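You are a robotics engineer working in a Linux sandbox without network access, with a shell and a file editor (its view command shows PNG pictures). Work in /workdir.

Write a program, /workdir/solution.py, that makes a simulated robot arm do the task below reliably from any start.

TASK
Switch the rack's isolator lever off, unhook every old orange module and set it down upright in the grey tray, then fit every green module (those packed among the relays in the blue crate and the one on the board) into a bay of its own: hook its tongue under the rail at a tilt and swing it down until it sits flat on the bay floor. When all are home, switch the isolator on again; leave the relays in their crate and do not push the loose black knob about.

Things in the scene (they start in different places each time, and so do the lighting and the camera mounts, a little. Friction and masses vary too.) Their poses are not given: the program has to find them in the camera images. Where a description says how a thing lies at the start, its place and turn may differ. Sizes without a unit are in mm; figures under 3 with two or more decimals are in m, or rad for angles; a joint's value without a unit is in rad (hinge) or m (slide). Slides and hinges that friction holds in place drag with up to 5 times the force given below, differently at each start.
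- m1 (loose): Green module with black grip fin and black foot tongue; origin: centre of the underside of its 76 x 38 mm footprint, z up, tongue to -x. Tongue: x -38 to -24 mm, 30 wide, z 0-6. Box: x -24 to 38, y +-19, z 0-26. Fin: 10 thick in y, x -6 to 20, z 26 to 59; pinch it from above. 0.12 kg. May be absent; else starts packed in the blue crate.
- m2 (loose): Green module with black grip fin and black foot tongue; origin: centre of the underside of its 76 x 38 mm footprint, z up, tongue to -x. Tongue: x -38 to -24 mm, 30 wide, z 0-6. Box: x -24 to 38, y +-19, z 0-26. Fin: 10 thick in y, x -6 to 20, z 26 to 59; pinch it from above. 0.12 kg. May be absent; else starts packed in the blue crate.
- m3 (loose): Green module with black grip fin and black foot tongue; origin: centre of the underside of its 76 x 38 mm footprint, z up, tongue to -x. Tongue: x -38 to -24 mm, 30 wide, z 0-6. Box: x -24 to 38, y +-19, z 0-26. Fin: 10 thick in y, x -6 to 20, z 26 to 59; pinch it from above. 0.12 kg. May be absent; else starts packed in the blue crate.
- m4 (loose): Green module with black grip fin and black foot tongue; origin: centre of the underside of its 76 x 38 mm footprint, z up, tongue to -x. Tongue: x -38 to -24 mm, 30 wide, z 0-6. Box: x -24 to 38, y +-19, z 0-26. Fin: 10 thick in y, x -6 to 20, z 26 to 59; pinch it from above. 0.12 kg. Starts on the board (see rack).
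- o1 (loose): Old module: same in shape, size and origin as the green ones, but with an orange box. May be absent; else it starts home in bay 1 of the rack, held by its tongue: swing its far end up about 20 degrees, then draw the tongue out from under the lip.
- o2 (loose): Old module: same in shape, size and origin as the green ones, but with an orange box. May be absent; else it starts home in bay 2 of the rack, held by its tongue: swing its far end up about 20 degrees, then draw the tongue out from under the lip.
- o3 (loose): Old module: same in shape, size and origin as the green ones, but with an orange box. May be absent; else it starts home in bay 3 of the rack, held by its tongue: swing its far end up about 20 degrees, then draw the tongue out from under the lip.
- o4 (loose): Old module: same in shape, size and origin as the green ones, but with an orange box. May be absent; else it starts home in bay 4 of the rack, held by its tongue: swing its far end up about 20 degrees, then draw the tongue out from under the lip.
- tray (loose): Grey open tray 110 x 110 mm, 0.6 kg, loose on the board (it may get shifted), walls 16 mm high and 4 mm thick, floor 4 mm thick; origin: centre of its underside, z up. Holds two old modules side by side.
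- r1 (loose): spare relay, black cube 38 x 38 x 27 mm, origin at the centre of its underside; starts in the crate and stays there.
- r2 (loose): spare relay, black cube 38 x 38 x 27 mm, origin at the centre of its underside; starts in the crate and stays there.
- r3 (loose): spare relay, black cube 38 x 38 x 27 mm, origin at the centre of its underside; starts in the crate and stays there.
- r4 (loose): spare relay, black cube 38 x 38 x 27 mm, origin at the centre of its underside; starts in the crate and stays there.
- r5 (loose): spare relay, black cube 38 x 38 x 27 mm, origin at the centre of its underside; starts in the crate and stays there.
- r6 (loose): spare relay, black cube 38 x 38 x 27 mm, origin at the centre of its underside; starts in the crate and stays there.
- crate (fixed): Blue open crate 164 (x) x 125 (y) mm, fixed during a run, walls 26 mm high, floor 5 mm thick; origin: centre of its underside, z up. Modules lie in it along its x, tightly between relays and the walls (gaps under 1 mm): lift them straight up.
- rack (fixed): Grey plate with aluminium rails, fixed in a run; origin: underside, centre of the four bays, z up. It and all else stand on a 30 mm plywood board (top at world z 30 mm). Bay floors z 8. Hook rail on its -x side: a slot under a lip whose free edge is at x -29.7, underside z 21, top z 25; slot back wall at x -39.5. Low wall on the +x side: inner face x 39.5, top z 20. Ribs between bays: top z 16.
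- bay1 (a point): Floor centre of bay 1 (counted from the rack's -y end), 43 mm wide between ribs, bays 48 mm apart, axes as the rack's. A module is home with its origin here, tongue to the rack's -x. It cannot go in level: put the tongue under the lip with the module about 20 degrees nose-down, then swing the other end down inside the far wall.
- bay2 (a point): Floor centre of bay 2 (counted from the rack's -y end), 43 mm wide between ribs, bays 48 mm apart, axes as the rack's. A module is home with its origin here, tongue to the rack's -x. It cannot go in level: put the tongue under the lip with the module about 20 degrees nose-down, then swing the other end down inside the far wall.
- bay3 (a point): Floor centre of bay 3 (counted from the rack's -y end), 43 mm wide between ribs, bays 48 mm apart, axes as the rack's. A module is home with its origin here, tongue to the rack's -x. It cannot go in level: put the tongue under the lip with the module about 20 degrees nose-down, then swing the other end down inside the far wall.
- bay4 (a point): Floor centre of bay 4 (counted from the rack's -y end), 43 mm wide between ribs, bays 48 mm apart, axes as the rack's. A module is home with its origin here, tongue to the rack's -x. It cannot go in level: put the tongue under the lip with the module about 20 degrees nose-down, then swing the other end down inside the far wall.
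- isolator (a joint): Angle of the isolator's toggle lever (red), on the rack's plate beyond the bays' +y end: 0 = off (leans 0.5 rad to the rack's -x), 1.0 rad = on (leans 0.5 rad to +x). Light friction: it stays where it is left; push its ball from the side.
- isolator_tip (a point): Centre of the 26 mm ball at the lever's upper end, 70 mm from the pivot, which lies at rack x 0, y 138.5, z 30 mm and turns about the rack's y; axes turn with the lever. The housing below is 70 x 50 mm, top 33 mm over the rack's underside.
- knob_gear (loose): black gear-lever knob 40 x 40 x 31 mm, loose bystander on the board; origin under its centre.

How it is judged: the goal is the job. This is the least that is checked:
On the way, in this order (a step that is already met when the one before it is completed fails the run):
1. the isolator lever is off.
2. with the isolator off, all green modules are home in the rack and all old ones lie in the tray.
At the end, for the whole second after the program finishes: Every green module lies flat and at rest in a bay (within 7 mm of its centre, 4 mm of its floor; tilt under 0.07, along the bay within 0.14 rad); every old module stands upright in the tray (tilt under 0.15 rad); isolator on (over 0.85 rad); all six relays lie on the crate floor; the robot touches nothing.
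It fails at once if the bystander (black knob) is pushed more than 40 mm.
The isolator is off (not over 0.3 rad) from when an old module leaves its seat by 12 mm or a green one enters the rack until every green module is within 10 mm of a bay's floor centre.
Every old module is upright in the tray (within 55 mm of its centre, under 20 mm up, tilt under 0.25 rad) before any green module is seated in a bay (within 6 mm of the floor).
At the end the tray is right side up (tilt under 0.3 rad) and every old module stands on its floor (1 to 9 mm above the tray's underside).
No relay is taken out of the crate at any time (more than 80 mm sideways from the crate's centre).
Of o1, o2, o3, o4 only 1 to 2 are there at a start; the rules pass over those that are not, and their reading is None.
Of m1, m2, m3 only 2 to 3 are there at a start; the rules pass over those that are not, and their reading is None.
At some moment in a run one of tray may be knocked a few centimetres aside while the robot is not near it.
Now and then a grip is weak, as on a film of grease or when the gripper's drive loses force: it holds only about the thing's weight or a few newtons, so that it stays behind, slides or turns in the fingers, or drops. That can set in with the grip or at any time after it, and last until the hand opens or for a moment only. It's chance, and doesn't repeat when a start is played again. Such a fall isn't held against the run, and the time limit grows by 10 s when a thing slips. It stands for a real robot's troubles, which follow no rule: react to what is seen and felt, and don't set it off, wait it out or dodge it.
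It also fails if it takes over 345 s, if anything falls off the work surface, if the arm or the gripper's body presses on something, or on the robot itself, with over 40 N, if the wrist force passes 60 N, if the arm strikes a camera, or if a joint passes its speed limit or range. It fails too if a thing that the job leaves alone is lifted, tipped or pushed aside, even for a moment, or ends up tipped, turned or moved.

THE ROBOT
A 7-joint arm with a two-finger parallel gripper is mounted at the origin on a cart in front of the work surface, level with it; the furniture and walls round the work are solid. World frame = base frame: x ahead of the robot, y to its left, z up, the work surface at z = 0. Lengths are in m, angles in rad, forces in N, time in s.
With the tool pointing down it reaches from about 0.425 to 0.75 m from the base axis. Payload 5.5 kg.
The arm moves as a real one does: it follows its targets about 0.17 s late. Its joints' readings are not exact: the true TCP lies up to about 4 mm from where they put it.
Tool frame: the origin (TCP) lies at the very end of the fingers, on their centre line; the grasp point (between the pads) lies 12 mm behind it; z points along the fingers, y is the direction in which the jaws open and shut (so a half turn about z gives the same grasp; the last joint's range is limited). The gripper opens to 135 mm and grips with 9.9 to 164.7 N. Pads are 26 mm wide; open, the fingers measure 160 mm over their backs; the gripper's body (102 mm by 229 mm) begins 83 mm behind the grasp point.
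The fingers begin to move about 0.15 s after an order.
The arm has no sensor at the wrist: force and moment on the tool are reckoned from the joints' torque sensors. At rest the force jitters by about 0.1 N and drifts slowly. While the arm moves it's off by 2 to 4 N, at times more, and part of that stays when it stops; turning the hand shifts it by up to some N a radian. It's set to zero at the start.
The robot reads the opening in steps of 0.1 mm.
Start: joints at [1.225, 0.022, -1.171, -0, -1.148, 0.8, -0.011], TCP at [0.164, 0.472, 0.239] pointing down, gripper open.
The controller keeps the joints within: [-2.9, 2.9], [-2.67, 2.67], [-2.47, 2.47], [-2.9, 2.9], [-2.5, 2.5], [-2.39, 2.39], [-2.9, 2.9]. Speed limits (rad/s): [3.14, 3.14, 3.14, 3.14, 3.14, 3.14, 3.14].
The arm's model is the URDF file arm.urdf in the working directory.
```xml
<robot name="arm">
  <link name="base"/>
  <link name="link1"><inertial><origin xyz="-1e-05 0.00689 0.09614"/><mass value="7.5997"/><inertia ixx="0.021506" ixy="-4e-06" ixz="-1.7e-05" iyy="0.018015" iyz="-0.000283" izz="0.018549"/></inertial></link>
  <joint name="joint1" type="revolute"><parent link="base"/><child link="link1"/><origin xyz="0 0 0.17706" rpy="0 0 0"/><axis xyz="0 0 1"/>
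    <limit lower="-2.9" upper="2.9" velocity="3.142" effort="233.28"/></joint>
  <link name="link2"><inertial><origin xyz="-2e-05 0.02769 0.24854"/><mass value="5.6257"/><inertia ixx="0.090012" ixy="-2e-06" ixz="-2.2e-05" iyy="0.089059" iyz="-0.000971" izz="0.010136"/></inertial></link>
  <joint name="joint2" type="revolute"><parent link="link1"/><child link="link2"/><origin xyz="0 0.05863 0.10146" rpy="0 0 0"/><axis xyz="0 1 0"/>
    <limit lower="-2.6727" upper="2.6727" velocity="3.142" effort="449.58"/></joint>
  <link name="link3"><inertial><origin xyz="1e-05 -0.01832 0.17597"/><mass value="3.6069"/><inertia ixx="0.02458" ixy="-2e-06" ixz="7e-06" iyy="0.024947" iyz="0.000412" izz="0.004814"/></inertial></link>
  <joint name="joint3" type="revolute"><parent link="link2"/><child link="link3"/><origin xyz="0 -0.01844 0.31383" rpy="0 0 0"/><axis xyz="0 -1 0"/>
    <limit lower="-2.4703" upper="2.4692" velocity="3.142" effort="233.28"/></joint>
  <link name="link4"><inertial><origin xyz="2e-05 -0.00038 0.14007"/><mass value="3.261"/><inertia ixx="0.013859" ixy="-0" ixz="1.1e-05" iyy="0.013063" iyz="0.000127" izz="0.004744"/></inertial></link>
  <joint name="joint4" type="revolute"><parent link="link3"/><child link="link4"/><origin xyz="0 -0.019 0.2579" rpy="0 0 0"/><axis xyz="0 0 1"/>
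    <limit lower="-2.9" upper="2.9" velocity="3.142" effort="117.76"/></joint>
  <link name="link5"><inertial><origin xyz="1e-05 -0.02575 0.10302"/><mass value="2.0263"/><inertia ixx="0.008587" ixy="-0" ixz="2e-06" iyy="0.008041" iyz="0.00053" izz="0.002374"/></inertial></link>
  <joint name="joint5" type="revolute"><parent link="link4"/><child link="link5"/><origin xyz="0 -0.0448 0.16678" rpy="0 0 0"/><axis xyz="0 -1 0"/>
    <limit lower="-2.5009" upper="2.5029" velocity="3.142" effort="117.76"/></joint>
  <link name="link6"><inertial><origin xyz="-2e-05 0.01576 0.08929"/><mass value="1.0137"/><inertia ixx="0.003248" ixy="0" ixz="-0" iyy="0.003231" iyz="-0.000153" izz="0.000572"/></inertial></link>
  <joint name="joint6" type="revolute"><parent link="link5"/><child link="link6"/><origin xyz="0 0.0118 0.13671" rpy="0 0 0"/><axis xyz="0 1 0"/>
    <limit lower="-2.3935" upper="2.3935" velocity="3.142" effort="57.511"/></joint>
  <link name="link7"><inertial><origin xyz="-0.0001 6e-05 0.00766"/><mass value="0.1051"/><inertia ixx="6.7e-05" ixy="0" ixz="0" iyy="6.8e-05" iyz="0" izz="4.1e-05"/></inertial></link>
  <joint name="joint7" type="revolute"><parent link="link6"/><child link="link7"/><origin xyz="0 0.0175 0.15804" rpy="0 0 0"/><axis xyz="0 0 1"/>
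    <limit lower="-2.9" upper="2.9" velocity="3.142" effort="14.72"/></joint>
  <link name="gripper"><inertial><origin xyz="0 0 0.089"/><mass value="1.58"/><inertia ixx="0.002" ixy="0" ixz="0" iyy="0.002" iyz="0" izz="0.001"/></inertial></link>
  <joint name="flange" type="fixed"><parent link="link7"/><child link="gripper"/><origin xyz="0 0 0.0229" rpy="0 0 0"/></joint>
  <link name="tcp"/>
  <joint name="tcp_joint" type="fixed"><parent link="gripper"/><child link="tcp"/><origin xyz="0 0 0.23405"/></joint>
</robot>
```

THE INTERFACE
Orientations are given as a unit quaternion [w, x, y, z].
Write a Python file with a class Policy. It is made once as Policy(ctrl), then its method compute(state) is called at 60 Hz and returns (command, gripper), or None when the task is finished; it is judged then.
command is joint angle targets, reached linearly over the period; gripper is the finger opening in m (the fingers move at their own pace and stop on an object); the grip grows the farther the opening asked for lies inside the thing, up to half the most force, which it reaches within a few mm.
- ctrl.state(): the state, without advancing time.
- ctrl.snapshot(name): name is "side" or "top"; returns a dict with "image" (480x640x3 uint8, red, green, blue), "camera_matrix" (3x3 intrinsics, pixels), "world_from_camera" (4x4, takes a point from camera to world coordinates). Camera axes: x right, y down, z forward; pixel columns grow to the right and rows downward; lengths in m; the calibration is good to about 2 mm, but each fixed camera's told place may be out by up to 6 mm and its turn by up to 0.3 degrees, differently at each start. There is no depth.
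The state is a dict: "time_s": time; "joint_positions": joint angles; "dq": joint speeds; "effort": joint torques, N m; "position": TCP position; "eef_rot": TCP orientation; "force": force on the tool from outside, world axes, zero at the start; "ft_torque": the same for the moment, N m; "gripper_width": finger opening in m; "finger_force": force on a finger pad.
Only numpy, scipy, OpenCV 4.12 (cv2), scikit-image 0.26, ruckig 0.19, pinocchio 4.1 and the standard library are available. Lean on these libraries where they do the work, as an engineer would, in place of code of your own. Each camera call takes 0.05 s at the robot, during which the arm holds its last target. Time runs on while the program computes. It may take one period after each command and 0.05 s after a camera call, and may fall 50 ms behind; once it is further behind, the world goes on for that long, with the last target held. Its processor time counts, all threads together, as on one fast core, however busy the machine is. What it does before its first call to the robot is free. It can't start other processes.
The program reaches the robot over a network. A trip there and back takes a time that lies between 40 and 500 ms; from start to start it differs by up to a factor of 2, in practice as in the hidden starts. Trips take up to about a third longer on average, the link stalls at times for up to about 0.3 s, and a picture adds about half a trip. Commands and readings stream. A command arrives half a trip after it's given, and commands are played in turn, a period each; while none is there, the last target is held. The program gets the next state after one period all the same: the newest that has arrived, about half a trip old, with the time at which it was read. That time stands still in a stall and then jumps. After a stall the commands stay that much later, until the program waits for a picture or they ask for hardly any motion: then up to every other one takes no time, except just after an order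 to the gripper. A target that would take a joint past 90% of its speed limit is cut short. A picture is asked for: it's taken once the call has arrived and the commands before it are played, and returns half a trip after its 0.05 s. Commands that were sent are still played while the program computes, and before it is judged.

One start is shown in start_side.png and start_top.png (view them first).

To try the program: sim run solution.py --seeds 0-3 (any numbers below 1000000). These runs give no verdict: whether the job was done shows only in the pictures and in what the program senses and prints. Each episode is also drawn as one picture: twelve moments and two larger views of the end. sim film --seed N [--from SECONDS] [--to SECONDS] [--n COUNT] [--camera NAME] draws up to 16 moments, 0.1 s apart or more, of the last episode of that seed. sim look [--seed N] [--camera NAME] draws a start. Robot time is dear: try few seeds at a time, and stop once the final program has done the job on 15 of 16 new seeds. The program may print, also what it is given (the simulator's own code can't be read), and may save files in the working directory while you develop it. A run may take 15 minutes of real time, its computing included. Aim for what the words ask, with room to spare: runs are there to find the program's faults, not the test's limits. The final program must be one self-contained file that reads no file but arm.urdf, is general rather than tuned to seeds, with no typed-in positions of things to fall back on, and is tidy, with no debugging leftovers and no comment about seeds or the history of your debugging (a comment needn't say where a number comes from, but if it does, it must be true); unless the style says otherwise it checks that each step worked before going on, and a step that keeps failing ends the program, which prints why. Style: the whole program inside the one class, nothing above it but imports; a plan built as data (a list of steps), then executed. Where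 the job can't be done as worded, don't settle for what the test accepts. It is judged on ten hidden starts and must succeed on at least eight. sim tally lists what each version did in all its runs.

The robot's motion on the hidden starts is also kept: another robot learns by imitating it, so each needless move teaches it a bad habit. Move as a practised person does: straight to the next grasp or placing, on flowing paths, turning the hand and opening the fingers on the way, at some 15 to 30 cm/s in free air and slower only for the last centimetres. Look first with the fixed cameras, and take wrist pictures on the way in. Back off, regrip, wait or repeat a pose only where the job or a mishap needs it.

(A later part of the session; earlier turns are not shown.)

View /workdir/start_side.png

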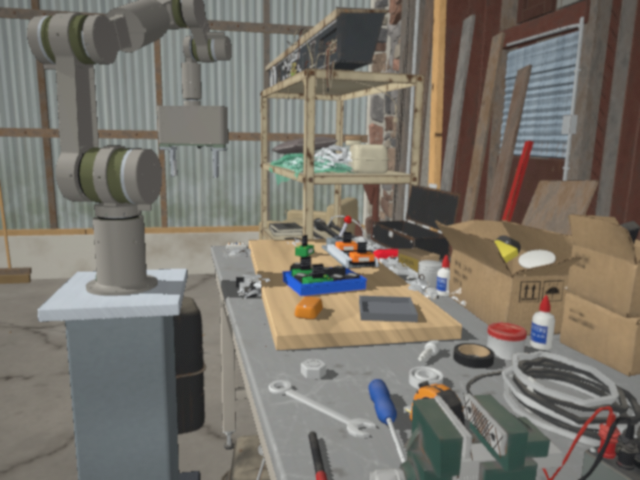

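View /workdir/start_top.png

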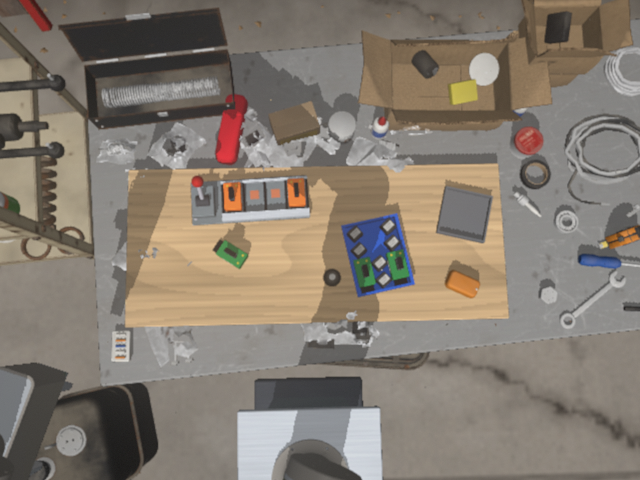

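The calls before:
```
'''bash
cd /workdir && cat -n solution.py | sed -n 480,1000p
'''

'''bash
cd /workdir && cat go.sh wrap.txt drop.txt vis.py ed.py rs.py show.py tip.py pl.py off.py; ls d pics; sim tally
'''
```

```text
   480	                self.watch()
   481	
   482	    def travel(self, hand, opening=None):
   483	        """Cross the board at speed, swerving round the lever's ball if that is in the way."""
   484	        start, ball = self.hand(), self.apply(self.rack, self.ball(self.lever))[:2]
   485	        way = (hand - start)[:2, 3]
   486	        share = (ball - start[:2, 3]) @ way / (way @ way + 1e-6)
   487	        miss = start[:2, 3] + share * way - ball
   488	        if 0.1 < share < 0.9 and np.linalg.norm(miss) < 72:
   489	            via = self.goal + share * (self.coordinates(hand) - self.goal)
   490	            via[:2] += miss * (80 / (np.linalg.norm(miss) + 1e-6) - 1)
   491	            yield from self.move(self.pose(*via[:3] - self.offset, *via[3:]), self.FAST, opening)
   492	        yield from self.move(hand, self.FAST, opening)
   493	
   494	    def hold(self, seconds):
   495	        for _ in range(round(seconds * self.RATE)):
   496	            yield
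   497	            self.watch()
   498	
   499	    def settle(self):
   500	        """Wait until the arm is reported to have arrived."""
   501	        yield from self.hold(0.4)
   502	        for _ in self.hold(1.2):
   503	            yield
   504	            if np.linalg.norm(self.local(self.hand(), self.hand(self.state))) < 0.4:
   505	                break
   506	
   507	    def watch(self):
   508	        force = np.linalg.norm(self.state["force"])
   509	        if force > self.MAX_FORCE:
   510	            self.halt()
   511	            raise self.Mishap(f"the hand met a force of {force:.0f} N")
   512	        if self.holding:
   513	            self.check_grip()
   514	
   515	    def check_grip(self):
   516	        if self.state["gripper_width"] * 1000 < self.opening + 0.3:
   517	            raise self.Mishap("there is no module between the fingers")
   518	
   519	    def halt(self):
   520	        """Make the arm's last reported pose its goal."""
   521	        self.goal = self.coordinates(self.hand(self.state))
   522	        self.trail = deque([self.goal.copy()] * len(self.kernel), maxlen=len(self.kernel))
   523	
   524	    def coordinates(self, hand):
   525	        """Position for the arm, yaw within the last joint's range, pitch and roll of a hand pose."""
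   526	        values = np.r_[hand[:3, 3] + self.offset, self.angles(hand)]
   527	        bearing = np.arctan2(values[1], values[0])
   528	        values[3] = bearing + self.wrap(values[3] - bearing)
   529	        return values
   530	
   531	    def hand(self, state=None):
   532	        """The hand's pose: as reported in a state, or else where it is being sent."""
   533	        if state is None:
   534	            return self.pose(*self.goal[:3] - self.offset, *self.goal[3:])
   535	        hand = self.pose(*state["position"] * 1000 - self.offset)
   536	        hand[:3, :3] = Rotation.from_quat(state["eef_rot"], scalar_first=True).as_matrix() * (-1, 1, -1)
   537	        return hand
   538	
   539	    def solve_joints(self, goal):
   540	        """Inverse kinematics; the spare freedom keeps the wrist's two bends in step."""
   541	        hand = self.pose(*goal)
   542	        position, rotation = hand[:3, 3] / 1000, hand[:3, :3] * (-1, 1, -1)
   543	        q = self.q.copy()
   544	        for _ in range(3):
   545	            jacobian = pin.computeFrameJacobian(self.model, self.data, q, self.tcp, pin.LOCAL_WORLD_ALIGNED)
   546	            tcp = pin.updateFramePlacement(self.model, self.data, self.tcp)
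   547	            error = np.r_[position - tcp.translation, pin.log3(rotation @ tcp.rotation.T),
   548	                          self.wrist_bend - q[4] - q[5]]
   549	            jacobian = np.vstack([jacobian, (0, 0, 0, 0, 1, 1, 0)])
   550	            q += np.linalg.solve(jacobian.T @ jacobian + 1e-4 * np.eye(7), jacobian.T @ error)
   551	        step = q - self.q
   552	        q = self.q + step / max(1, np.abs(step).max() * self.RATE / 2.5)
   553	        return np.clip(q, self.model.lowerPositionLimit + 0.02, self.model.upperPositionLimit - 0.02)
   554	
   555	    # ------------------------------------------------------------------ seeing
   556	
   557	    def look(self, name):
   558	        shot = self.ctrl.snapshot(name)
   559	        self.state = self.ctrl.state()
   560	        camera = np.array(shot["world_from_camera"], float)
   561	        camera[:3, 3] *= 1000
   562	        matrix = np.array(shot["camera_matrix"], float)
   563	        if name == "side":
   564	            matrix[:2, 2] += self.side_shift
   565	        return {"image": shot["image"], "camera": camera, "matrix": matrix, "blur": self.BLUR[name]}
   566	
   567	    def survey_fixtures(self):
   568	        """The first look: board, rack and lever, then the loose things."""
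   569	        self.side_shift = np.zeros(2)
   570	        top, side = self.look("top"), self.look("side")
   571	        self.eye = top["camera"][:3, 3]
   572	        hue, saturation, value = cv2.split(cv2.cvtColor(top["image"], cv2.COLOR_RGB2HSV))
   573	        wood = np.uint8((hue > 8) & (hue < 45) & (saturation > 50) & (value > 100))
   574	        outline = max(self.outlines(cv2.morphologyEx(wood, cv2.MORPH_OPEN, np.ones((5, 5)))), key=cv2.contourArea)
   575	        self.board_centre = np.array(cv2.minAreaRect(outline)[0])
   576	        self.board = cv2.fillConvexPoly(np.zeros_like(wood), cv2.convexHull(outline), 1)
   577	        self.wood_saturation = np.median(saturation[self.board > 0])
   578	        blue = np.uint8((hue > 100) & (hue < 125) & (saturation > 100)) & self.board
   579	        outline = cv2.convexHull(cv2.findNonZero(cv2.morphologyEx(blue, cv2.MORPH_OPEN, np.ones((2, 2)))))
   580	        self.crate = self.raised(self.footprint(top, outline, self.BOARD + 22)[0], self.BOARD)
   581	        self.find_rack(top, saturation)
   582	        # Slide the side camera's picture so that it agrees with the top camera about the ball.
   583	        expected = self.project(side, self.apply(self.rack, self.ball(self.lever)))
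   584	        spot = min(self.red_spots(side, 15, 150), key=lambda s: np.linalg.norm(s - expected), default=None)
   585	        if spot is None or np.linalg.norm(spot - expected) > 12:
   586	            raise self.Mishap("the side camera does not see the lever")
   587	        self.side_shift = spot - expected
   588	        side["matrix"][:2, 2] += self.side_shift
   589	        # Anything orange outside the rack is no module.
   590	        self.bystanders = cv2.dilate(self.colour_mask(top, True) & (1 - self.silhouette(top, self.rack, self.RACK, 6)),
   591	                                     np.ones((5, 5)))
   592	        self.modules, self.tray = [], None
   593	        self.find_tray(top)
   594	        # A module is "fast" while the rack or the crate holds it, "seen" once a picture has shown it
   595	        # in its "place", and a "stray" if it has ended up where nobody put it.
   596	        for old in (True, False):
   597	            self.modules += [{"old": old, "place": None, "seen": True, "stray": False, "fast": self.floor_at(pose) > 0,
   598	                              "pose": self.in_bay(self.nearest_bay(pose), -38, 0, 0) if old else pose}
   599	                             for pose in self.find_modules(top, old, level=True)]
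   600	        olds = sum(m["old"] for m in self.modules)
   601	        if not (1 <= olds <= 2 and 3 <= len(self.modules) - olds <= 4):
   602	            raise self.Mishap(f"{olds} old and {len(self.modules) - olds} green modules are to be seen")
   603	        self.first_side = side["image"]
   604	        tray = self.match_tray(side, self.tray, (8, 8))
   605	        self.tray_bias = np.zeros(3) if tray is None else tray[:3, 3] - self.tray[:3, 3]
   606	
   607	    def find_rack(self, top, saturation):
   608	        """Turn the rack about each red ball until its bright rails and dark ribs match, then fit it."""
   609	        blue = cv2.GaussianBlur(top["image"][..., 2], (3, 3), 0).astype(float)
   610	        ball = self.ball(self.ON)
   611	        rails = np.array([(x, y, 22) for y in range(-90, 91, 20) for x in (-39, 42)])
   612	        ribs = np.array([(x, y, 16) for x in (-15, 0, 15, 30) for y in (-96, -48, 0, 48, 96)])
   613	        turns = Rotation.from_euler("z", np.arange(-np.pi, np.pi, 0.02)[:, None]).as_matrix()
   614	        best, rough = 40, None
   615	        for spot in self.red_spots(top, 50, 250):
   616	            centre = self.unproject(top, spot, self.BOARD + ball[2])
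   617	            on_rails, on_ribs = (self.sample(image, top, centre + (points - ball) @ turns.transpose(0, 2, 1)).mean(1)
   618	                                 for image, points in ((blue * self.board, rails), (blue, ribs)))
   619	            score = on_rails - on_ribs
   620	            if score.max() > best:
   621	                best, ball_spot = score.max(), spot
   622	                rough = self.pose(*centre, -np.pi + 0.02 * score.argmax()) @ self.pose(*-ball)
   623	        if rough is None:
   624	            raise self.Mishap("the rack is not to be seen")
   625	        tops = np.array([(x, y, 34) for x in (-16, -12, 30) for y in (-9, 0, 9)])
   626	        filled = [y for y in self.BAYS
   627	                  if np.median(self.sample(saturation, top, self.apply(rough, tops + (0, y, 0)))) > 100]
   628	
   629	        def scene(x):
   630	            rack = rough @ self.pose(x[0], x[1], 0, x[2] / 100)
   631	            return [(rack, self.RACK)] + [(rack @ self.pose(0, y, 8), self.MODULE[1:]) for y in filled]
   632	
   633	        self.rack = scene(self.fit(top, scene, np.zeros(3), shade=1)[0])[0][0]
   634	        levers = np.arange(-0.1, 1.1, 0.005)
   635	        arc = self.project(top, self.apply(self.rack, np.array([self.ball(a) for a in levers])))
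   636	        self.lever = levers[np.linalg.norm(arc - ball_spot, axis=1).argmin()]
   637	        self.lever_seen = True
   638	
   639	    def see_lever(self, side):
   640	        levers = np.arange(-0.1, 1.1, 0.01)
   641	        arc = self.project(side, self.apply(self.rack, np.array([self.ball(a) for a in levers])))
   642	        for spot in self.red_spots(side, 15, 150):
   643	            distance = np.linalg.norm(arc - spot, axis=1)
   644	            if distance.min() < 3:
   645	                return levers[distance.argmin()]
   646	        raise self.Mishap("the lever's ball is not to be seen")
   647	
   648	    def survey_modules(self, top):
   649	        """Find again all modules that can have moved, and a free spot on the board."""
   650	        self.find_tray(top)
   651	        found = []
   652	        for old in (True, False):
   653	            loose = [m for m in self.modules if m["old"] == old and not m["fast"]]
   654	            poses = self.find_modules(top, old) if loose else []
   655	            if len(poses) != len(loose):
   656	                raise self.Mishap("not all modules are to be seen")
   657	            gaps = np.array([[np.linalg.norm(self.local(m["pose"] @ self.pose(7, 0, 26), p @ self.pose(7, 0, 26)))
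   658	                              for p in poses] for m in loose]).reshape(len(loose), len(loose))
   659	            found += [(loose[i], poses[j], gaps[i, j]) for i, j in zip(*linear_sum_assignment(gaps))]
   660	        for module, pose, gap in found:
   661	            same = gap < 3 and module["place"] is None and pose[:3, 0] @ module["pose"][:3, 0] > np.cos(0.1)
   662	            if not same:
   663	                module.update(pose=pose, stray=True)
   664	            module.update(seen=True, place=None)
   665	        for module, pose, _ in found:
   666	            module["place"] = self.place_of(pose, module)
   667	            module["fast"] = module["place"] not in (None, "tray")
   668	        hue, saturation, _ = cv2.split(cv2.cvtColor(top["image"], cv2.COLOR_RGB2HSV))
   669	        wood = np.uint8((hue > 8) & (hue < 45) & (np.abs(saturation - self.wood_saturation) < 35)) & self.board
   670	        rows, columns = np.nonzero(wood)
   671	        spots = self.unproject(top, np.c_[columns, rows], self.BOARD)[:, :2]
   672	        usable = ((np.abs(np.linalg.norm(spots, axis=1) - 560) < 90)
   673	                  & (np.linalg.norm(spots - self.apply(self.rack, self.ball(self.OFF))[:2], axis=1) > 220))
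   674	        self.free_spot = spots[np.argmax(cv2.distanceTransform(wood, cv2.DIST_L2, 3)[rows, columns] * usable)]
   675	
   676	    def find_tray(self, top):
   677	        guess = self.tray if self.tray is not None else self.pose(*self.unproject(top, self.board_centre, self.BOARD))
   678	        tray = self.match_tray(top, guess, (220, 90) if self.tray is None else (45, 45), self.board)
   679	        if tray is None:
   680	            raise self.Mishap("the tray is not to be seen")
   681	        self.move_tray(tray)
   682	
   683	    def follow_tray(self, side):
   684	        """Take over the side camera's place for the tray if that shows it to have moved."""
   685	        tray = self.match_tray(side, self.pose(*self.tray_bias) @ self.tray, (40, 16))
   686	        if tray is not None:
   687	            tray = self.pose(*-self.tray_bias) @ tray
   688	            if np.linalg.norm(self.local(self.tray, tray)) > 8:
   689	                print("The tray has been knocked aside")
   690	                self.move_tray(tray)
   691	
   692	    def move_tray(self, tray):
   693	        for module in self.modules:
   694	            if module["place"] == "tray":
   695	                module["pose"] = tray @ np.linalg.inv(self.tray) @ module["pose"]
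   696	        self.tray = tray
   697	
   698	    def match_tray(self, shot, tray, reach, region=1):
   699	        """Pose of the tray-shaped grey patch within so many pixels of a guess, or None."""
   700	        red, _, blue = np.float32(shot["image"]).transpose(2, 0, 1)
   701	        warmth = (red - blue) / (red + blue + 1)
   702	        grey = np.clip((0.15 - np.abs(warmth)) / 0.1, 0, 1) * np.clip((240 - red) / 30, 0, 1) * region
   703	        pad = max(reach) + 80
   704	        grey = np.pad(np.float32(grey) - 0.5, pad, constant_values=-0.5)
   705	        loads = [np.linalg.inv(self.tray) @ m["pose"] for m in self.modules if m["old"] and m["place"]]
   706	        for turns, (dx, dy) in ((np.arange(-5, 6) * 0.15, reach), (np.arange(-3, 4) * 0.035, (4, 4))):
   707	            centre = self.project(shot, tray[:3, 3])
   708	            outline = self.project(shot, self.corners(tray, [(-80, 80, -80, 80, 0, 16, 0)])[0])
   709	            (x0, y0), (x1, y1) = outline.min(0).astype(int) - 4, outline.max(0).astype(int) + 5
   710	            scope = grey[pad + y0 - dy:pad + y1 + dy, pad + x0 - dx:pad + x1 + dx]
   711	            matches = []
   712	            for turned in (tray @ self.pose(yaw=turn) for turn in turns):
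   713	                parts = [(turned, self.TRAY)] + [(turned @ load, self.MODULE) for load in loads]
   714	                shares = self.paint(shot, parts, (x0, y0, x1 - x0, y1 - y0), 0.7)
< truncated lines 236-240 >
...atches, key=lambda match: match[0])
   720	            peak = np.array(cv2.minMaxLoc(cv2.resize(scores, None, fx=5, fy=5, interpolation=cv2.INTER_CUBIC))[3])
   721	            position = self.unproject(shot, centre + (peak - 2) / 5 - (dx, dy), self.BOARD)
   722	            tray = self.pose(*position, self.angles(turned)[0])
   723	        return tray if score > 0.35 else None
   724	
   725	    def colour_mask(self, top, old):
   726	        hue, saturation, value = cv2.split(cv2.cvtColor(top["image"], cv2.COLOR_RGB2HSV))
   727	        if old:
   728	            return np.uint8((hue > 5) & (hue < 25) & (saturation > self.wood_saturation + 50) & (value > 60))
   729	        return np.uint8((hue > 50) & (hue < 85) & (saturation > 70) & (value > 45))
   730	
   731	    def find_modules(self, top, old, near=None, level=False):
   732	        """Poses of the modules of one colour that are not known to be fast: all, or those near a pose."""
   733	        mask = self.colour_mask(top, old) & cv2.dilate(self.board, np.ones((15, 15)))
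   734	        if old:
   735	            mask &= 1 - self.bystanders
   736	        for module in self.modules:
   737	            if module["fast"] and module["old"] == old:
   738	                mask &= 1 - self.silhouette(top, module["pose"], self.MODULE[1:2], 1)
   739	        poses = []
   740	        for outline in self.outlines(cv2.morphologyEx(mask, cv2.MORPH_OPEN, np.ones((2, 2)))):
   741	            face, length, width = self.footprint(top, outline, self.BOARD + 32)
   742	            if length > 42 and width > 17 and (near is None or np.linalg.norm(self.local(near, face)[:2]) < 32):
   743	                # The middle of a module's top is the black fin; the middle of its side is a white label.
   744	                middle = np.array([(x, y, 0) for x in (-4, 0, 4) for y in (-2, 0, 2)])
   745	                label = not level and np.median(self.sample(top["image"].min(2), top, self.apply(face, middle))) > 95
   746	                poses.append(self.fit_fallen(top, face) if label else self.fit_upright(top, face, level))
   747	        return poses
   748	
   749	    def fit_upright(self, top, face, level):
   750	        """Pose of a module, given the rough pose of its top; the yellow dots mark the end away from the tongue."""
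   751	        dots = np.array([(x, y, 0) for x in (22, 24, 26) for y in (-12, -10, -8, 8, 10, 12)])
   752	        red, green, blue = np.float32(top["image"]).transpose(2, 0, 1)
   753	        yellow = (np.minimum(red, green) - blue) / (np.maximum(red, green) + 20)
   754	        face = max((face, face @ self.pose(yaw=np.pi)),
   755	                   key=lambda f: np.sort(self.sample(yellow, top, self.apply(f, dots)))[-6:].sum())
   756	        rough = self.raised(face @ self.pose(-7), self.BOARD + self.floor_at(face))
   757	        in_rack = self.over(self.rack, self.RACK[0], rough)
   758	        boxes, backdrop = (self.MODULE[1:], [(self.rack, self.RACK)]) if in_rack else (self.MODULE, [])
   759	
   760	        def scene(x):
   761	            rest = (38 * abs(x[3]) + 19 * abs(x[4])) / 40
   762	            return [(rough @ self.pose(x[0], x[1], rest, *np.divide(x[2:], 40)), boxes)]
   763	
   764	        x, level_misfit = self.fit(top, lambda x: scene([*x, 0, 0]), np.zeros(3), (1, 0), backdrop)
   765	        x = np.r_[x, 0, 0]
   766	        if not level:
   767	            tilted, misfit = self.fit(top, scene, x, (1, 0), backdrop)
   768	            if in_rack or misfit < 0.85 * level_misfit:
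   769	                x = tilted
   770	        return scene(x)[0][0]
   771	
   772	    def fit_fallen(self, top, face):
   773	        """Pose of a module, given the rough pose of its side; the black fin and tongue tell which way it lies."""
   774	        black = np.array([(x, 0, z) for x in (0, 7, 14) for z in (38, 45, 52)] + [(x, 0, 3) for x in (-34, -31, -28)])
   775	        centre = self.raised(face, self.BOARD + self.floor_at(face) + 19)
   776	        rough = min((centre @ self.pose(yaw=yaw, roll=roll) @ self.pose(-7, 0, -13)
   777	                     for yaw in (0, np.pi) for roll in (-np.pi / 2, np.pi / 2)),
   778	                    key=lambda pose: self.sample(top["image"].max(2), top, self.apply(pose, black)).mean())
   779	        y = 19 * np.sign(rough[2, 1])
   780	        boxes = [self.MODULE[0], self.MODULE[-1], self.MODULE[1], (-8.5, 22.5, y, y, 6, 17.5, 2)]
   781	
   782	        def scene(x):
   783	            return [(self.pose(*rough[:2, 3] + x[:2], rough[2, 3], x[2] / 40) @ self.pose(*-rough[:3, 3]) @ rough, boxes)]
   784	
   785	        return scene(self.fit(top, scene, np.zeros(3))[0])[0][0]
   786	
   787	    def see_grip(self, side, old):
   788	        """The hand's pose in the frame of the module that it holds."""
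   789	        hand = self.hand(self.state)
   790	        red = np.maximum(side["image"] @ self.REDNESS, self.first_side @ self.REDNESS) > (255 if old else 20)
   791	        options = {"shade": 0.5, "empty": self.first_side, "skip": cv2.dilate(np.uint8(red), np.ones((3, 3)))}
   792	
   793	        def scene(x):
   794	            module = hand @ self.pose(x[0], 0, x[1], 0, x[2] / 40) @ self.pose(*-np.array(self.GRASP))
   795	            return [(module, self.MODULE), (module, self.FLANK), (hand, self.FINGERS)]
   796	
   797	        x = self.fit(side, scene, np.zeros(3), (2.5, 1, 0), **options)[0]
   798	        if abs(x[2]) < 3.2:     # too little turned to tell from not turned
   799	            x = [*self.fit(side, lambda x: scene([*x, 0]), x[:2], (0,), **options)[0], 0]
   800	        return np.linalg.inv(scene(x)[0][0]) @ hand
   801	
   802	    def hidden(self, point):
   803	        """Whether the arm may be between a point and the top camera."""
   804	        pin.framesForwardKinematics(self.model, self.data, self.q)
   805	        joints = [self.data.oMi[j].translation * 1000 for j in range(2, 8)]
   806	        body = np.vstack([np.linspace(a, b, 8) for a, b in zip(joints, joints[1:])])
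   807	        palm = self.apply(self.hand(), np.array([(0, y, z) for y in (-65, 0, 65) for z in (130, 190)]))
   808	        ray = (self.eye - point) / np.linalg.norm(self.eye - point)
   809	        gaps = [np.linalg.norm(np.cross(points - point, ray), axis=1).min() for points in (body, palm)]
   810	        return gaps[0] < 95 or gaps[1] < 75
   811	
   812	    # ------------------------------------------------------------------ image tools
   813	
   814	    def fit(self, shot, scene, x, blurs=(1.5, 0), backdrop=(), shade=0.1, empty=None, skip=None):
   815	        """Adjust x, in units of about 1 mm, until the painted scene(x) matches the picture.
   816	
   817	        The colour of each material is solved for; the background is filled in from around the scene.
   818	        Brightness counts only with the weight `shade`, so that shadows mislead little.
   819	        """
   820	        def tint(colours):
   821	            return colours * (shade + 300 / (np.abs(colours).sum(1, keepdims=True) + 20))
   822	
   823	        for blur in blurs:
   824	            parts = scene(x)
   825	            pixels = np.vstack([self.project(shot, self.corners(*part)).reshape(-1, 2) for part in parts])
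   826	            margin = 4 + int(3 * blur)
   827	            x0, y0 = np.maximum(pixels.min(0).astype(int) - margin, 0)
   828	            x1, y1 = np.minimum(pixels.max(0).astype(int) + margin + 1, shot["image"].shape[1::-1])
   829	            window, sigma = (x0, y0, x1 - x0, y1 - y0), np.hypot(shot["blur"], blur)
   830	            image = shot["image"][y0:y1, x0:x1].astype(np.float32)
   831	            if blur:
   832	                image = cv2.GaussianBlur(image, (0, 0), blur)
   833	            outside = np.float32(self.paint(shot, [*backdrop, *parts], window, sigma)[..., 0] > 0.97)
   834	            near = cv2.dilate(1 - outside, np.ones((3, 3))) > 0
   835	            background = (cv2.GaussianBlur(image * outside[..., None], (0, 0), 2 + blur)
   836	                          / (cv2.GaussianBlur(outside, (0, 0), 2 + blur)[..., None] + 1e-6))
   837	            if empty is not None:
   838	                background = cv2.GaussianBlur(np.float32(empty[y0:y1, x0:x1]), (0, 0), blur + 0.01)
   839	                near &= cv2.dilate(skip[y0:y1, x0:x1], np.ones((1 + 2 * int(blur),) * 2)) == 0
   840	            image, background = image[near], background[near]
   841	            wanted = tint(image)
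   842	
   843	            def residual(x):
   844	                cover = self.paint(shot, [*backdrop, *scene(x)], window, sigma)[near]
   845	                faces, behind = cover[:, 1:], cover[:, :1] * background
   846	                colours = np.linalg.solve(faces.T @ faces + 1e-2 * np.eye(faces.shape[1]), faces.T @ (image - behind))
   847	                return (wanted - tint(behind + faces @ colours)).ravel()
   848	
   849	            for _ in range(6):      # Gauss-Newton, reweighted against outliers
   850	                misfit, slopes = residual(x), approx_fprime(x, residual, 0.8 + blur / 2)
   851	                weighted = slopes.T / np.hypot(1, misfit / 12)
   852	                step = np.linalg.lstsq(weighted @ slopes, weighted @ misfit)[0]
   853	                x = x - step * min(1.3, (3 + 2 * blur) / max(np.abs(step).max(), 1e-6))
   854	                if np.abs(step).max() < 0.15 + blur / 5:
   855	                    break
   856	        return x, np.abs(misfit).mean()
   857	
   858	    def paint(self, shot, parts, window, sigma):
   859	        """For each pixel of a window, the share of the background and the lit share of each material."""
   860	        x0, y0, width, height = window
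   861	        fine, light = 4, [np.ones((1, 1))]
   862	        canvas = np.zeros((height * fine, width * fine), np.uint8)
   863	        for pose, boxes in parts:
   864	            eye, first = self.local(pose, shot["camera"]), 3 * len(light) - 2
   865	            pixels = (self.project(shot, self.corners(pose, boxes)) - (x0, y0) + 0.5) * fine - 0.5
   866	            for box, points in zip(boxes, np.int32(np.round(pixels * 16))):
   867	                for face in range(6):
   868	                    axis = face // 2
   869	                    flat = any(box[2 * a] == box[2 * a + 1] for a in range(3) if a != axis)
   870	                    if (eye[axis] - box[face]) * (face % 2 - 0.5) > 0 and not flat:
   871	                        cv2.fillConvexPoly(canvas, points[self.FACES[face]], first + 3 * box[6] + axis, shift=4)
   872	            light += [0.42 + 0.58 * np.abs(pose[2, :3, None])] * (max(box[6] for box in boxes) + 1)
   873	        kinds = 3 * len(light) - 2
   874	        cells = (np.arange(height * fine) // fine * width)[:, None] + np.arange(width * fine) // fine
   875	        counts = np.bincount((cells * kinds + canvas).ravel(), minlength=height * width * kinds)
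   876	        shares = counts.reshape(-1, kinds) @ block_diag(*light) / fine ** 2
   877	        return cv2.GaussianBlur(np.float32(shares).reshape(height, width, -1), (0, 0), sigma)
   878	
   879	    def silhouette(self, shot, pose, boxes, margin):
   880	        hull = cv2.convexHull(np.int32(self.project(shot, self.corners(pose, boxes)).reshape(-1, 2)))
   881	        mask = cv2.fillConvexPoly(np.zeros(shot["image"].shape[:2], np.uint8), hull, 1)
   882	        return cv2.dilate(mask, np.ones((2 * margin + 1, 2 * margin + 1)))
   883	
   884	    def footprint(self, shot, outline, height):
   885	        """Pose (x along the longer side), length and width of the rectangle round an outline at this height."""
   886	        points = self.unproject(shot, outline[:, 0], height)
   887	        centre, (length, width), degrees = cv2.minAreaRect(np.float32(points[:, :2]))
   888	        yaw = np.radians(degrees + 90 * (width > length))
   889	        return self.pose(*centre, height, yaw), max(length, width), min(length, width)
   890	
   891	    @staticmethod
   892	    def outlines(mask):
   893	        return cv2.findContours(mask, cv2.RETR_EXTERNAL, cv2.CHAIN_APPROX_SIMPLE)[0]
   894	
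   895	    @staticmethod
   896	    def red_spots(shot, least, most):
   897	        """Centres of the red spots with an area, in pixels, between these bounds."""
   898	        redness = shot["image"] @ Policy.REDNESS
   899	        _, labels, stats, _ = cv2.connectedComponentsWithStats(np.uint8(redness > 55))
   900	        spots = []
   901	        for x, y, width, height, area in stats[1:]:
   902	            if least < area < most and min(x, y) >= 2:
   903	                patch = redness[y - 2:y + height + 2, x - 2:x + width + 2]
   904	                moments = cv2.moments(np.clip(patch / patch.max() - 0.2, 0, 0.4))
   905	                spots.append(np.array([moments["m10"], moments["m01"]]) / moments["m00"] + (x - 2, y - 2))
   906	        return spots
   907	
   908	    def sample(self, image, shot, points):
   909	        pixels = np.clip(np.round(self.project(shot, points)).astype(int), 0, np.array(image.shape[1::-1]) - 1)
   910	        return image[pixels[..., 1], pixels[..., 0]]
   911	
   912	    # ------------------------------------------------------------------ geometry
   913	
   914	    @staticmethod
   915	    def project(shot, points):
   916	        rays = (points - shot["camera"][:3, 3]) @ shot["camera"][:3, :3] @ shot["matrix"].T
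   917	        return rays[..., :2] / rays[..., 2:]
   918	
   919	    @staticmethod
   920	    def unproject(shot, pixels, height):
   921	        eye = shot["camera"][:3, 3]
   922	        rays = np.insert(pixels, 2, 1, axis=-1) @ np.linalg.inv(shot["matrix"]).T @ shot["camera"][:3, :3].T
   923	        return eye + rays * (height - eye[2]) / rays[..., 2:]
   924	
   925	    def corners(self, pose, boxes):
   926	        return self.apply(pose, np.array(boxes, float)[:, self.CORNERS])
   927	
   928	    @staticmethod
   929	    def pose(x=0.0, y=0.0, z=0.0, yaw=0.0, pitch=0.0, roll=0.0):
   930	        pose = np.eye(4)
   931	        pose[:3, :3] = pin.rpy.rpyToMatrix(float(roll), float(pitch), float(yaw))
   932	        pose[:3, 3] = x, y, z
   933	        return pose
   934	
   935	    @staticmethod
   936	    def angles(pose):
   937	        """Yaw, pitch and roll."""
   938	        return pin.rpy.matrixToRpy(pose[:3, :3].copy())[::-1]
   939	
   940	    @staticmethod
   941	    def apply(pose, points):
   942	        return points @ pose[:3, :3].T + pose[:3, 3]
   943	
   944	    @staticmethod
   945	    def local(frame, pose):
   946	        """Position of a pose in a frame."""
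   947	        return (pose[:3, 3] - frame[:3, 3]) @ frame[:3, :3]
   948	
   949	    @staticmethod
   950	    def raised(pose, height):
   951	        pose = pose.copy()
   952	        pose[2, 3] = height
   953	        return pose
   954	
   955	    @staticmethod
   956	    def wrap(angle):
   957	        return (angle + np.pi) % (2 * np.pi) - np.pi
```

```text
cat solution.py wrap.txt $2 > dev.py; sim run dev.py --seeds $1 > o.txt
python - <<'P'
import re,os,pickle
t=open('o.txt').read()
for b in re.split(r'(?m)^(?=seed \d+: )',t):
    m=re.match(r'seed (\d+): .*?(d/r[\d.]+pkl)',b,re.S)
    if m:
        d=dict(L=[],pics=[]);f=open(m[2],'rb')
        while 1:
            try: k,v=pickle.load(f)
            except Exception: break
            if k=='rack': d[k]=v
            else: d[k].append(v)
        pickle.dump(d,open(f'd/run{m[1]}.pkl','wb'));os.remove(m[2])
print(re.sub(r'(?m)^\s*d/r.*\n','',t))
P

import pickle, time
_P = Policy
class Policy(_P):
    def __init__(s, ctrl):
        s.fn=f'd/r{time.time():.4f}.pkl'; print(s.fn); s.f=open(s.fn,'wb',buffering=0); s.tag='start'; s.notes=[]
        super().__init__(ctrl)
        for n in 'switch reach confirm pinch lift stand_up stow hook swing_home finish withdraw resurvey'.split(): s._wrap(n)
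    def _wrap(s,n):
        f=getattr(s,n)
        def g(*a):
            old=s.tag; s.tag=n
            r = yield from f(*a)
            s.tag=old
            return r
        g.__name__=n; setattr(s,n,g)
    def put(s,k,v): s.f.write(pickle.dumps((k,v)))
    def survey_fixtures(s):
        super().survey_fixtures(); s.put('rack',s.rack)
    def look(s,n):
        r=super().look(n); s.put('pics',dict(name=n,shot=r,state=s.state,tag=s.tag,offset=s.offset.copy(),q=s.q.copy(),tray=getattr(s,'tray',None),mods=[dict(m) for m in getattr(s,'modules',[])])); return r
    def learn_offset(s,a,e):
        print(f'  offset axis {a}: {e:.1f}'); super().learn_offset(a,e)
    def note_error(s,m,e):
        print('  felt',e.round(1)[:2],'at',m['pose'][:2,3].round()); super().note_error(m,e)
    def see_grip(s,side,*a):
        g=super().see_grip(side,*a); print(f"  {s.state['time_s']:.1f} grip",(g[:3,3]-s.GRASP).round(1),s.angles(g)[1].round(3)); return g
    def swing_home(s,m,b):
        print('  tip',round(m['tip'],1)); return (yield from super().swing_home(m,b))
    def place_of(s,pose,m):
        r=super().place_of(pose,m); old=m['old']
        if s.tag=='confirm' or s.tag=='resurvey' and r is None:
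            e=np.linalg.inv(s.tray if old else s.in_bay(s.nearest_bay(pose),-38,0,0))@pose
            print(f"  {s.state['time_s']:.1f} place",old,r,e[:3,3].round(1),s.angles(e).round(2))
        return r
    def compute(s,st):
        try: r=super().compute(st)
        except Exception:
            import traceback; traceback.print_exc(); print(traceback.format_exc()); r=None
        if r is None:
            return None
        s.put('L',(s.tag,st['time_s'],s.kernel@np.array(s.trail),st['position']*1000,st['force'],st['ft_torque'],s.opening,st['gripper_width']*1000,st['finger_force'],s.offset.copy(),st['joint_positions'],st['eef_rot']))
        return r
_Q = Policy
class Policy(_Q):
    TRIES = 6
    n = 0; timer = None; rng = np.random.default_rng()
    def compute(s, st):
        r = super().compute(st)
        if r is None: return r
        if s.tag in ('hook', 'stow') and s.timer is None and s.n < 4 and not getattr(s, 'was', False):
            s.timer = int(s.rng.uniform(0, 70 if s.tag == 'hook' else 110)); s.n += 1
        s.was = s.tag in ('hook', 'stow')
        if s.timer is not None:
            s.timer -= 1
            if s.timer == 0: print(f"  {st['time_s']:.1f} INJECT drop at", s.goal[:3].round())
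            if s.timer < -12: s.timer = None
            elif s.timer <= 0 and s.holding: return r[0], .0125
        return r
from off import *
import cv2
def draw(p,shot,parts,z=8,m=8,size=None):
    uv=np.vstack([p.project(shot,p.corners(*q)).reshape(-1,2) for q in parts]);c=((uv.min(0)+uv.max(0))/2).astype(int);h=size or int((uv.max(0)-uv.min(0)).max()/2+m)
    x0,y0=c-h;I=cv2.resize(shot['image'][y0:y0+2*h,x0:x0+2*h,::-1],None,fx=z,fy=z,interpolation=cv2.INTER_CUBIC);J=I.copy()
    for T,B in parts:
        eye=p.local(T,shot['camera'])
        for b,pts in zip(B,(p.project(shot,p.corners(T,B))-(x0,y0)+.5)*z-.5):
            for f in range(6):
                if (eye[f//2]-b[f])*(f%2-.5)>0: cv2.polylines(J,[pts[p.FACES[f]].round().astype(np.int32)],True,(255,0,255),1)
    return np.hstack([I,J])
def sheet(o,n,f='pics/m.png'):
    o=o+[o[0]*0]*(-len(o)%n);cv2.imwrite(f,np.vstack([np.hstack(o[i:i+n]) for i in range(0,len(o),n)]))
def load(s):
    d=pickle.load(open(f'd/run{s}.pkl','rb'));P=d['pics']
    raw=lambda k:dict(image=k['shot']['image'],camera_matrix=k['shot']['matrix'].copy(),world_from_camera=k['shot']['camera']*np.array([[1,1,1,.001]]*3+[[1]*4]))
    c=C({'top':raw(P[0]),'side':raw(P[1])});p=Policy(c);p.survey_fixtures()
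    c.d['side']['camera_matrix'][:2,2]-=p.side_shift
    return p,d
def at(p,k):
    p.state=k['state'];p.offset=k['offset'];p.q=k['q'];p.tray=k['tray'];p.modules=k['mods'];p.halt();return k['shot']
s=open('/workdir/solution.py').read()
def R(a,b,n=1):
    global s
    assert s.count(a)==n,(s.count(a),a)
    s=s.replace(a,b)
def B(start,end,new):
    global s
    assert s.count(start)==1,start
    i=s.index(start);j=s.index(end,i+1);s=s[:i]+new+s[j:]
def W(): open('/workdir/solution.py','w').write(s)
from vis import *
o=[]
for s in sys.argv[1:]:
    p,d=load(int(s))
    for k in d['pics']:
        if k['tag']=='resurvey':
            I=k['shot']['image'][...,::-1]
            if k['name']=='side': S=cv2.resize(I[205:325,240:440],None,fx=2,fy=2,interpolation=cv2.INTER_CUBIC)[:,:]
            else: J=cv2.resize(I[160:320,130:520],(585,240),interpolation=cv2.INTER_CUBIC);cv2.putText(J,f"{s} {k['state']['time_s']:.0f}",(5,230),0,.6,(0,0,255),2);o.append(np.hstack([J,S]))
sheet(o[:16],2)
import pickle,sys,numpy as np
from scipy.spatial.transform import Rotation as Rot
np.set_printoptions(linewidth=200,formatter={'float':lambda x:f'{x:6.1f}'})
d=pickle.load(open(f'd/run{sys.argv[1]}.pkl','rb'));T=d['rack'];R=T[:3,:3]
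for tag,t,g,p,f,m,o,w,ff,off,q,e in d['L'][::int(sys.argv[4]) if len(sys.argv)>4 else 5]:
    H=R.T@Rot.from_quat(e,scalar_first=True).as_matrix()*(-1,1,-1);a=Rot.from_matrix(H).as_euler('ZYX',degrees=True)
    if float(sys.argv[2])<t<float(sys.argv[3]): print(f"{tag[:7]:7} {t:.2f}",(g[:3]-off-T[:3,3])@R,f'{np.degrees(g[4]):5.1f}',(p-off-T[:3,3])@R,a,f@R,f"{o:.1f} {w:.1f} {ff:.1f}")
from vis import *
s=int(sys.argv[1]);p,d=load(s);R=p.rack[:3,:3]
np.set_printoptions(linewidth=200,formatter={'float':lambda x:f'{x:6.1f}'})
for tag,t,g,pos,f,m,o,w,ff,off,q,e in d['L'][::int(sys.argv[4])]:
    if float(sys.argv[2])<t<float(sys.argv[3]):
        p.offset=off;h=p.hand(dict(position=pos/1000,eef_rot=e));c=p.pose(*g[:3]-off,*g[3:]);tip=p.pose(-45,0,-34)
        print(f'{tag[:5]} {t:.2f}',p.local(p.rack,c@tip),f'{np.degrees(g[4]):.1f}',p.local(p.rack,h@tip),f'{np.degrees(p.angles(h)[1]):.1f}',f@R,f'{ff:.0f}')
import pickle,sys,numpy as np,cv2
from plot import panel
rows=[]
for s in sys.argv[1:]:
    d=pickle.load(open(f'd/run{s}.pkl','rb'));L=d['L'];R=d['rack'][:3,:3];t=np.array([l[1] for l in L]);F=np.array([l[4] for l in L])@R;ff=np.array([l[8] for l in L])
    I=panel(t,[*F.T,ff],f'seed {s} Fx r, Fy g, Fz b, pad k',W=1900,H=max(240,900//len(sys.argv[1:])),lim=(-30,40));last=None;k=0
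    for l in L:
        if l[0]!=last: last=l[0];k+=1;cv2.putText(I,last[:4],(int((l[1]-t[0])/(t[-1]-t[0])*1900),25+k%2*11),0,.35,(120,0,120))
    rows.append(I)
cv2.imwrite('pics/m.png',np.vstack(rows))
import pickle,time,numpy as np,sys
from solution import Policy
np.set_printoptions(precision=2,suppress=True,linewidth=200)
st=pickle.load(open('d/e1799224364.708.pkl','rb'))['pics'][0]['st']
class C:
    def __init__(s,d): s.d=d
    def state(s): return st
    def snapshot(s,n): return s.d[n]
def mk(d):
    p=Policy(C(d));p.survey_fixtures();return p
if __name__=='__main__':
  for s in range(16):
    t=time.process_time();p=mk(pickle.load(open(f'd/s{s}.pkl','rb')))
    print(s,round(time.process_time()-t,2),p.rack[:2,3],p.lever.round(2),p.side_shift,p.tray[:2,3],p.tray_bias)
    for m in p.modules: print('    ',m['old'],m['pose'][:3,3],p.angles(m['pose']))
d:
e1799224064.921.pkl
e1799224364.708.pkl
e1799224365.603.pkl
e1799224901.469.pkl
e1799224901.580.pkl
e1799224965.079.pkl
e1799224965.147.pkl
run0.pkl
run1.pkl
run10.pkl
run11.pkl
run2.pkl
run3.pkl
run4.pkl
run5.pkl
run6.pkl
run7.pkl
run8.pkl
run9.pkl
s0.pkl
s1.pkl
s10.pkl
s11.pkl
s12.pkl
s13.pkl
s14.pkl
s15.pkl
s2.pkl
s3.pkl
s4.pkl
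s5.pkl
s6.pkl
s7.pkl
s8.pkl
s9.pkl

pics:
film_21_0.png
film_21_1.png
film_23_0.png
film_23_1.png
film_25_0.png
film_25_1.png
film_27_2.png
film_27_3.png
film_29_0.png
film_29_1.png
film_35_2.png
film_35_3.png
film_35_4.png
film_35_5.png
film_35_6.png
film_35_7.png
film_39_2.png
film_39_3.png
film_39_4.png
film_39_5.png
film_3_0.png
film_43_10.png
film_43_11.png
film_43_8.png
film_43_9.png
film_46_10.png
film_46_8.png
film_46_9.png
look_1.png
look_2.png
look_3.png
look_4.png
look_5.png
look_6.png
m.png
m2.png
m3.png
part_0_10.png
part_1_10.png
part_2_9.png
part_3_8.png
side.png
top.png
version 1, probe.py: 2 runs, on seeds 0-1; peak wrist force 0 N, highest fall 0 mm, largest shift of a thing to be left alone 0 mm
version 2, e1.py: 1 runs, on seeds 0; peak wrist force 2 N, highest fall 0 mm, largest shift of a thing to be left alone 0 mm
version 3, probe.py: 16 runs, on seeds 0-15; peak wrist force 0 N, highest fall 0 mm, largest shift of a thing to be left alone 0 mm
version 4, e2.py: 2 runs, on seeds 0-1; peak wrist force 18 N, highest fall 0 mm, largest shift of a thing to be left alone 0 mm
version 5, dev.py: 2 runs, on seeds 0-1; peak wrist force 58 N, highest fall 0 mm, largest shift of a thing to be left alone 0 mm
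version 6, e3.py: 2 runs, on seeds 0-1; peak wrist force 2 N, highest fall 0 mm, largest shift of a thing to be left alone 0 mm
version 7, e4.py: 2 runs, on seeds 2-3; peak wrist force 2 N, highest fall 0 mm, largest shift of a thing to be left alone 0 mm
version 8, dev.py: 2 runs, on seeds 0-1; peak wrist force 29 N, highest fall 0 mm, largest shift of a thing to be left alone 0 mm
version 9, dev.py: 6 runs, on seeds 2-7; peak wrist force 44 N, highest fall 42 mm, largest shift of a thing to be left alone 0 mm
version 10, dev.py: 4 runs, on seeds 2-5; peak wrist force 18 N, highest fall 0 mm, largest shift of a thing to be left alone 0 mm
version 11, dev.py: 4 runs, on seeds 8-11; peak wrist force 64 N, highest fall 56 mm, largest shift of a thing to be left alone 0 mm
version 12, dev.py: 3 runs, on seeds 8-10; peak wrist force 35 N, highest fall 1 mm, largest shift of a thing to be left alone 0 mm
The program as it stands hasn't run.
```

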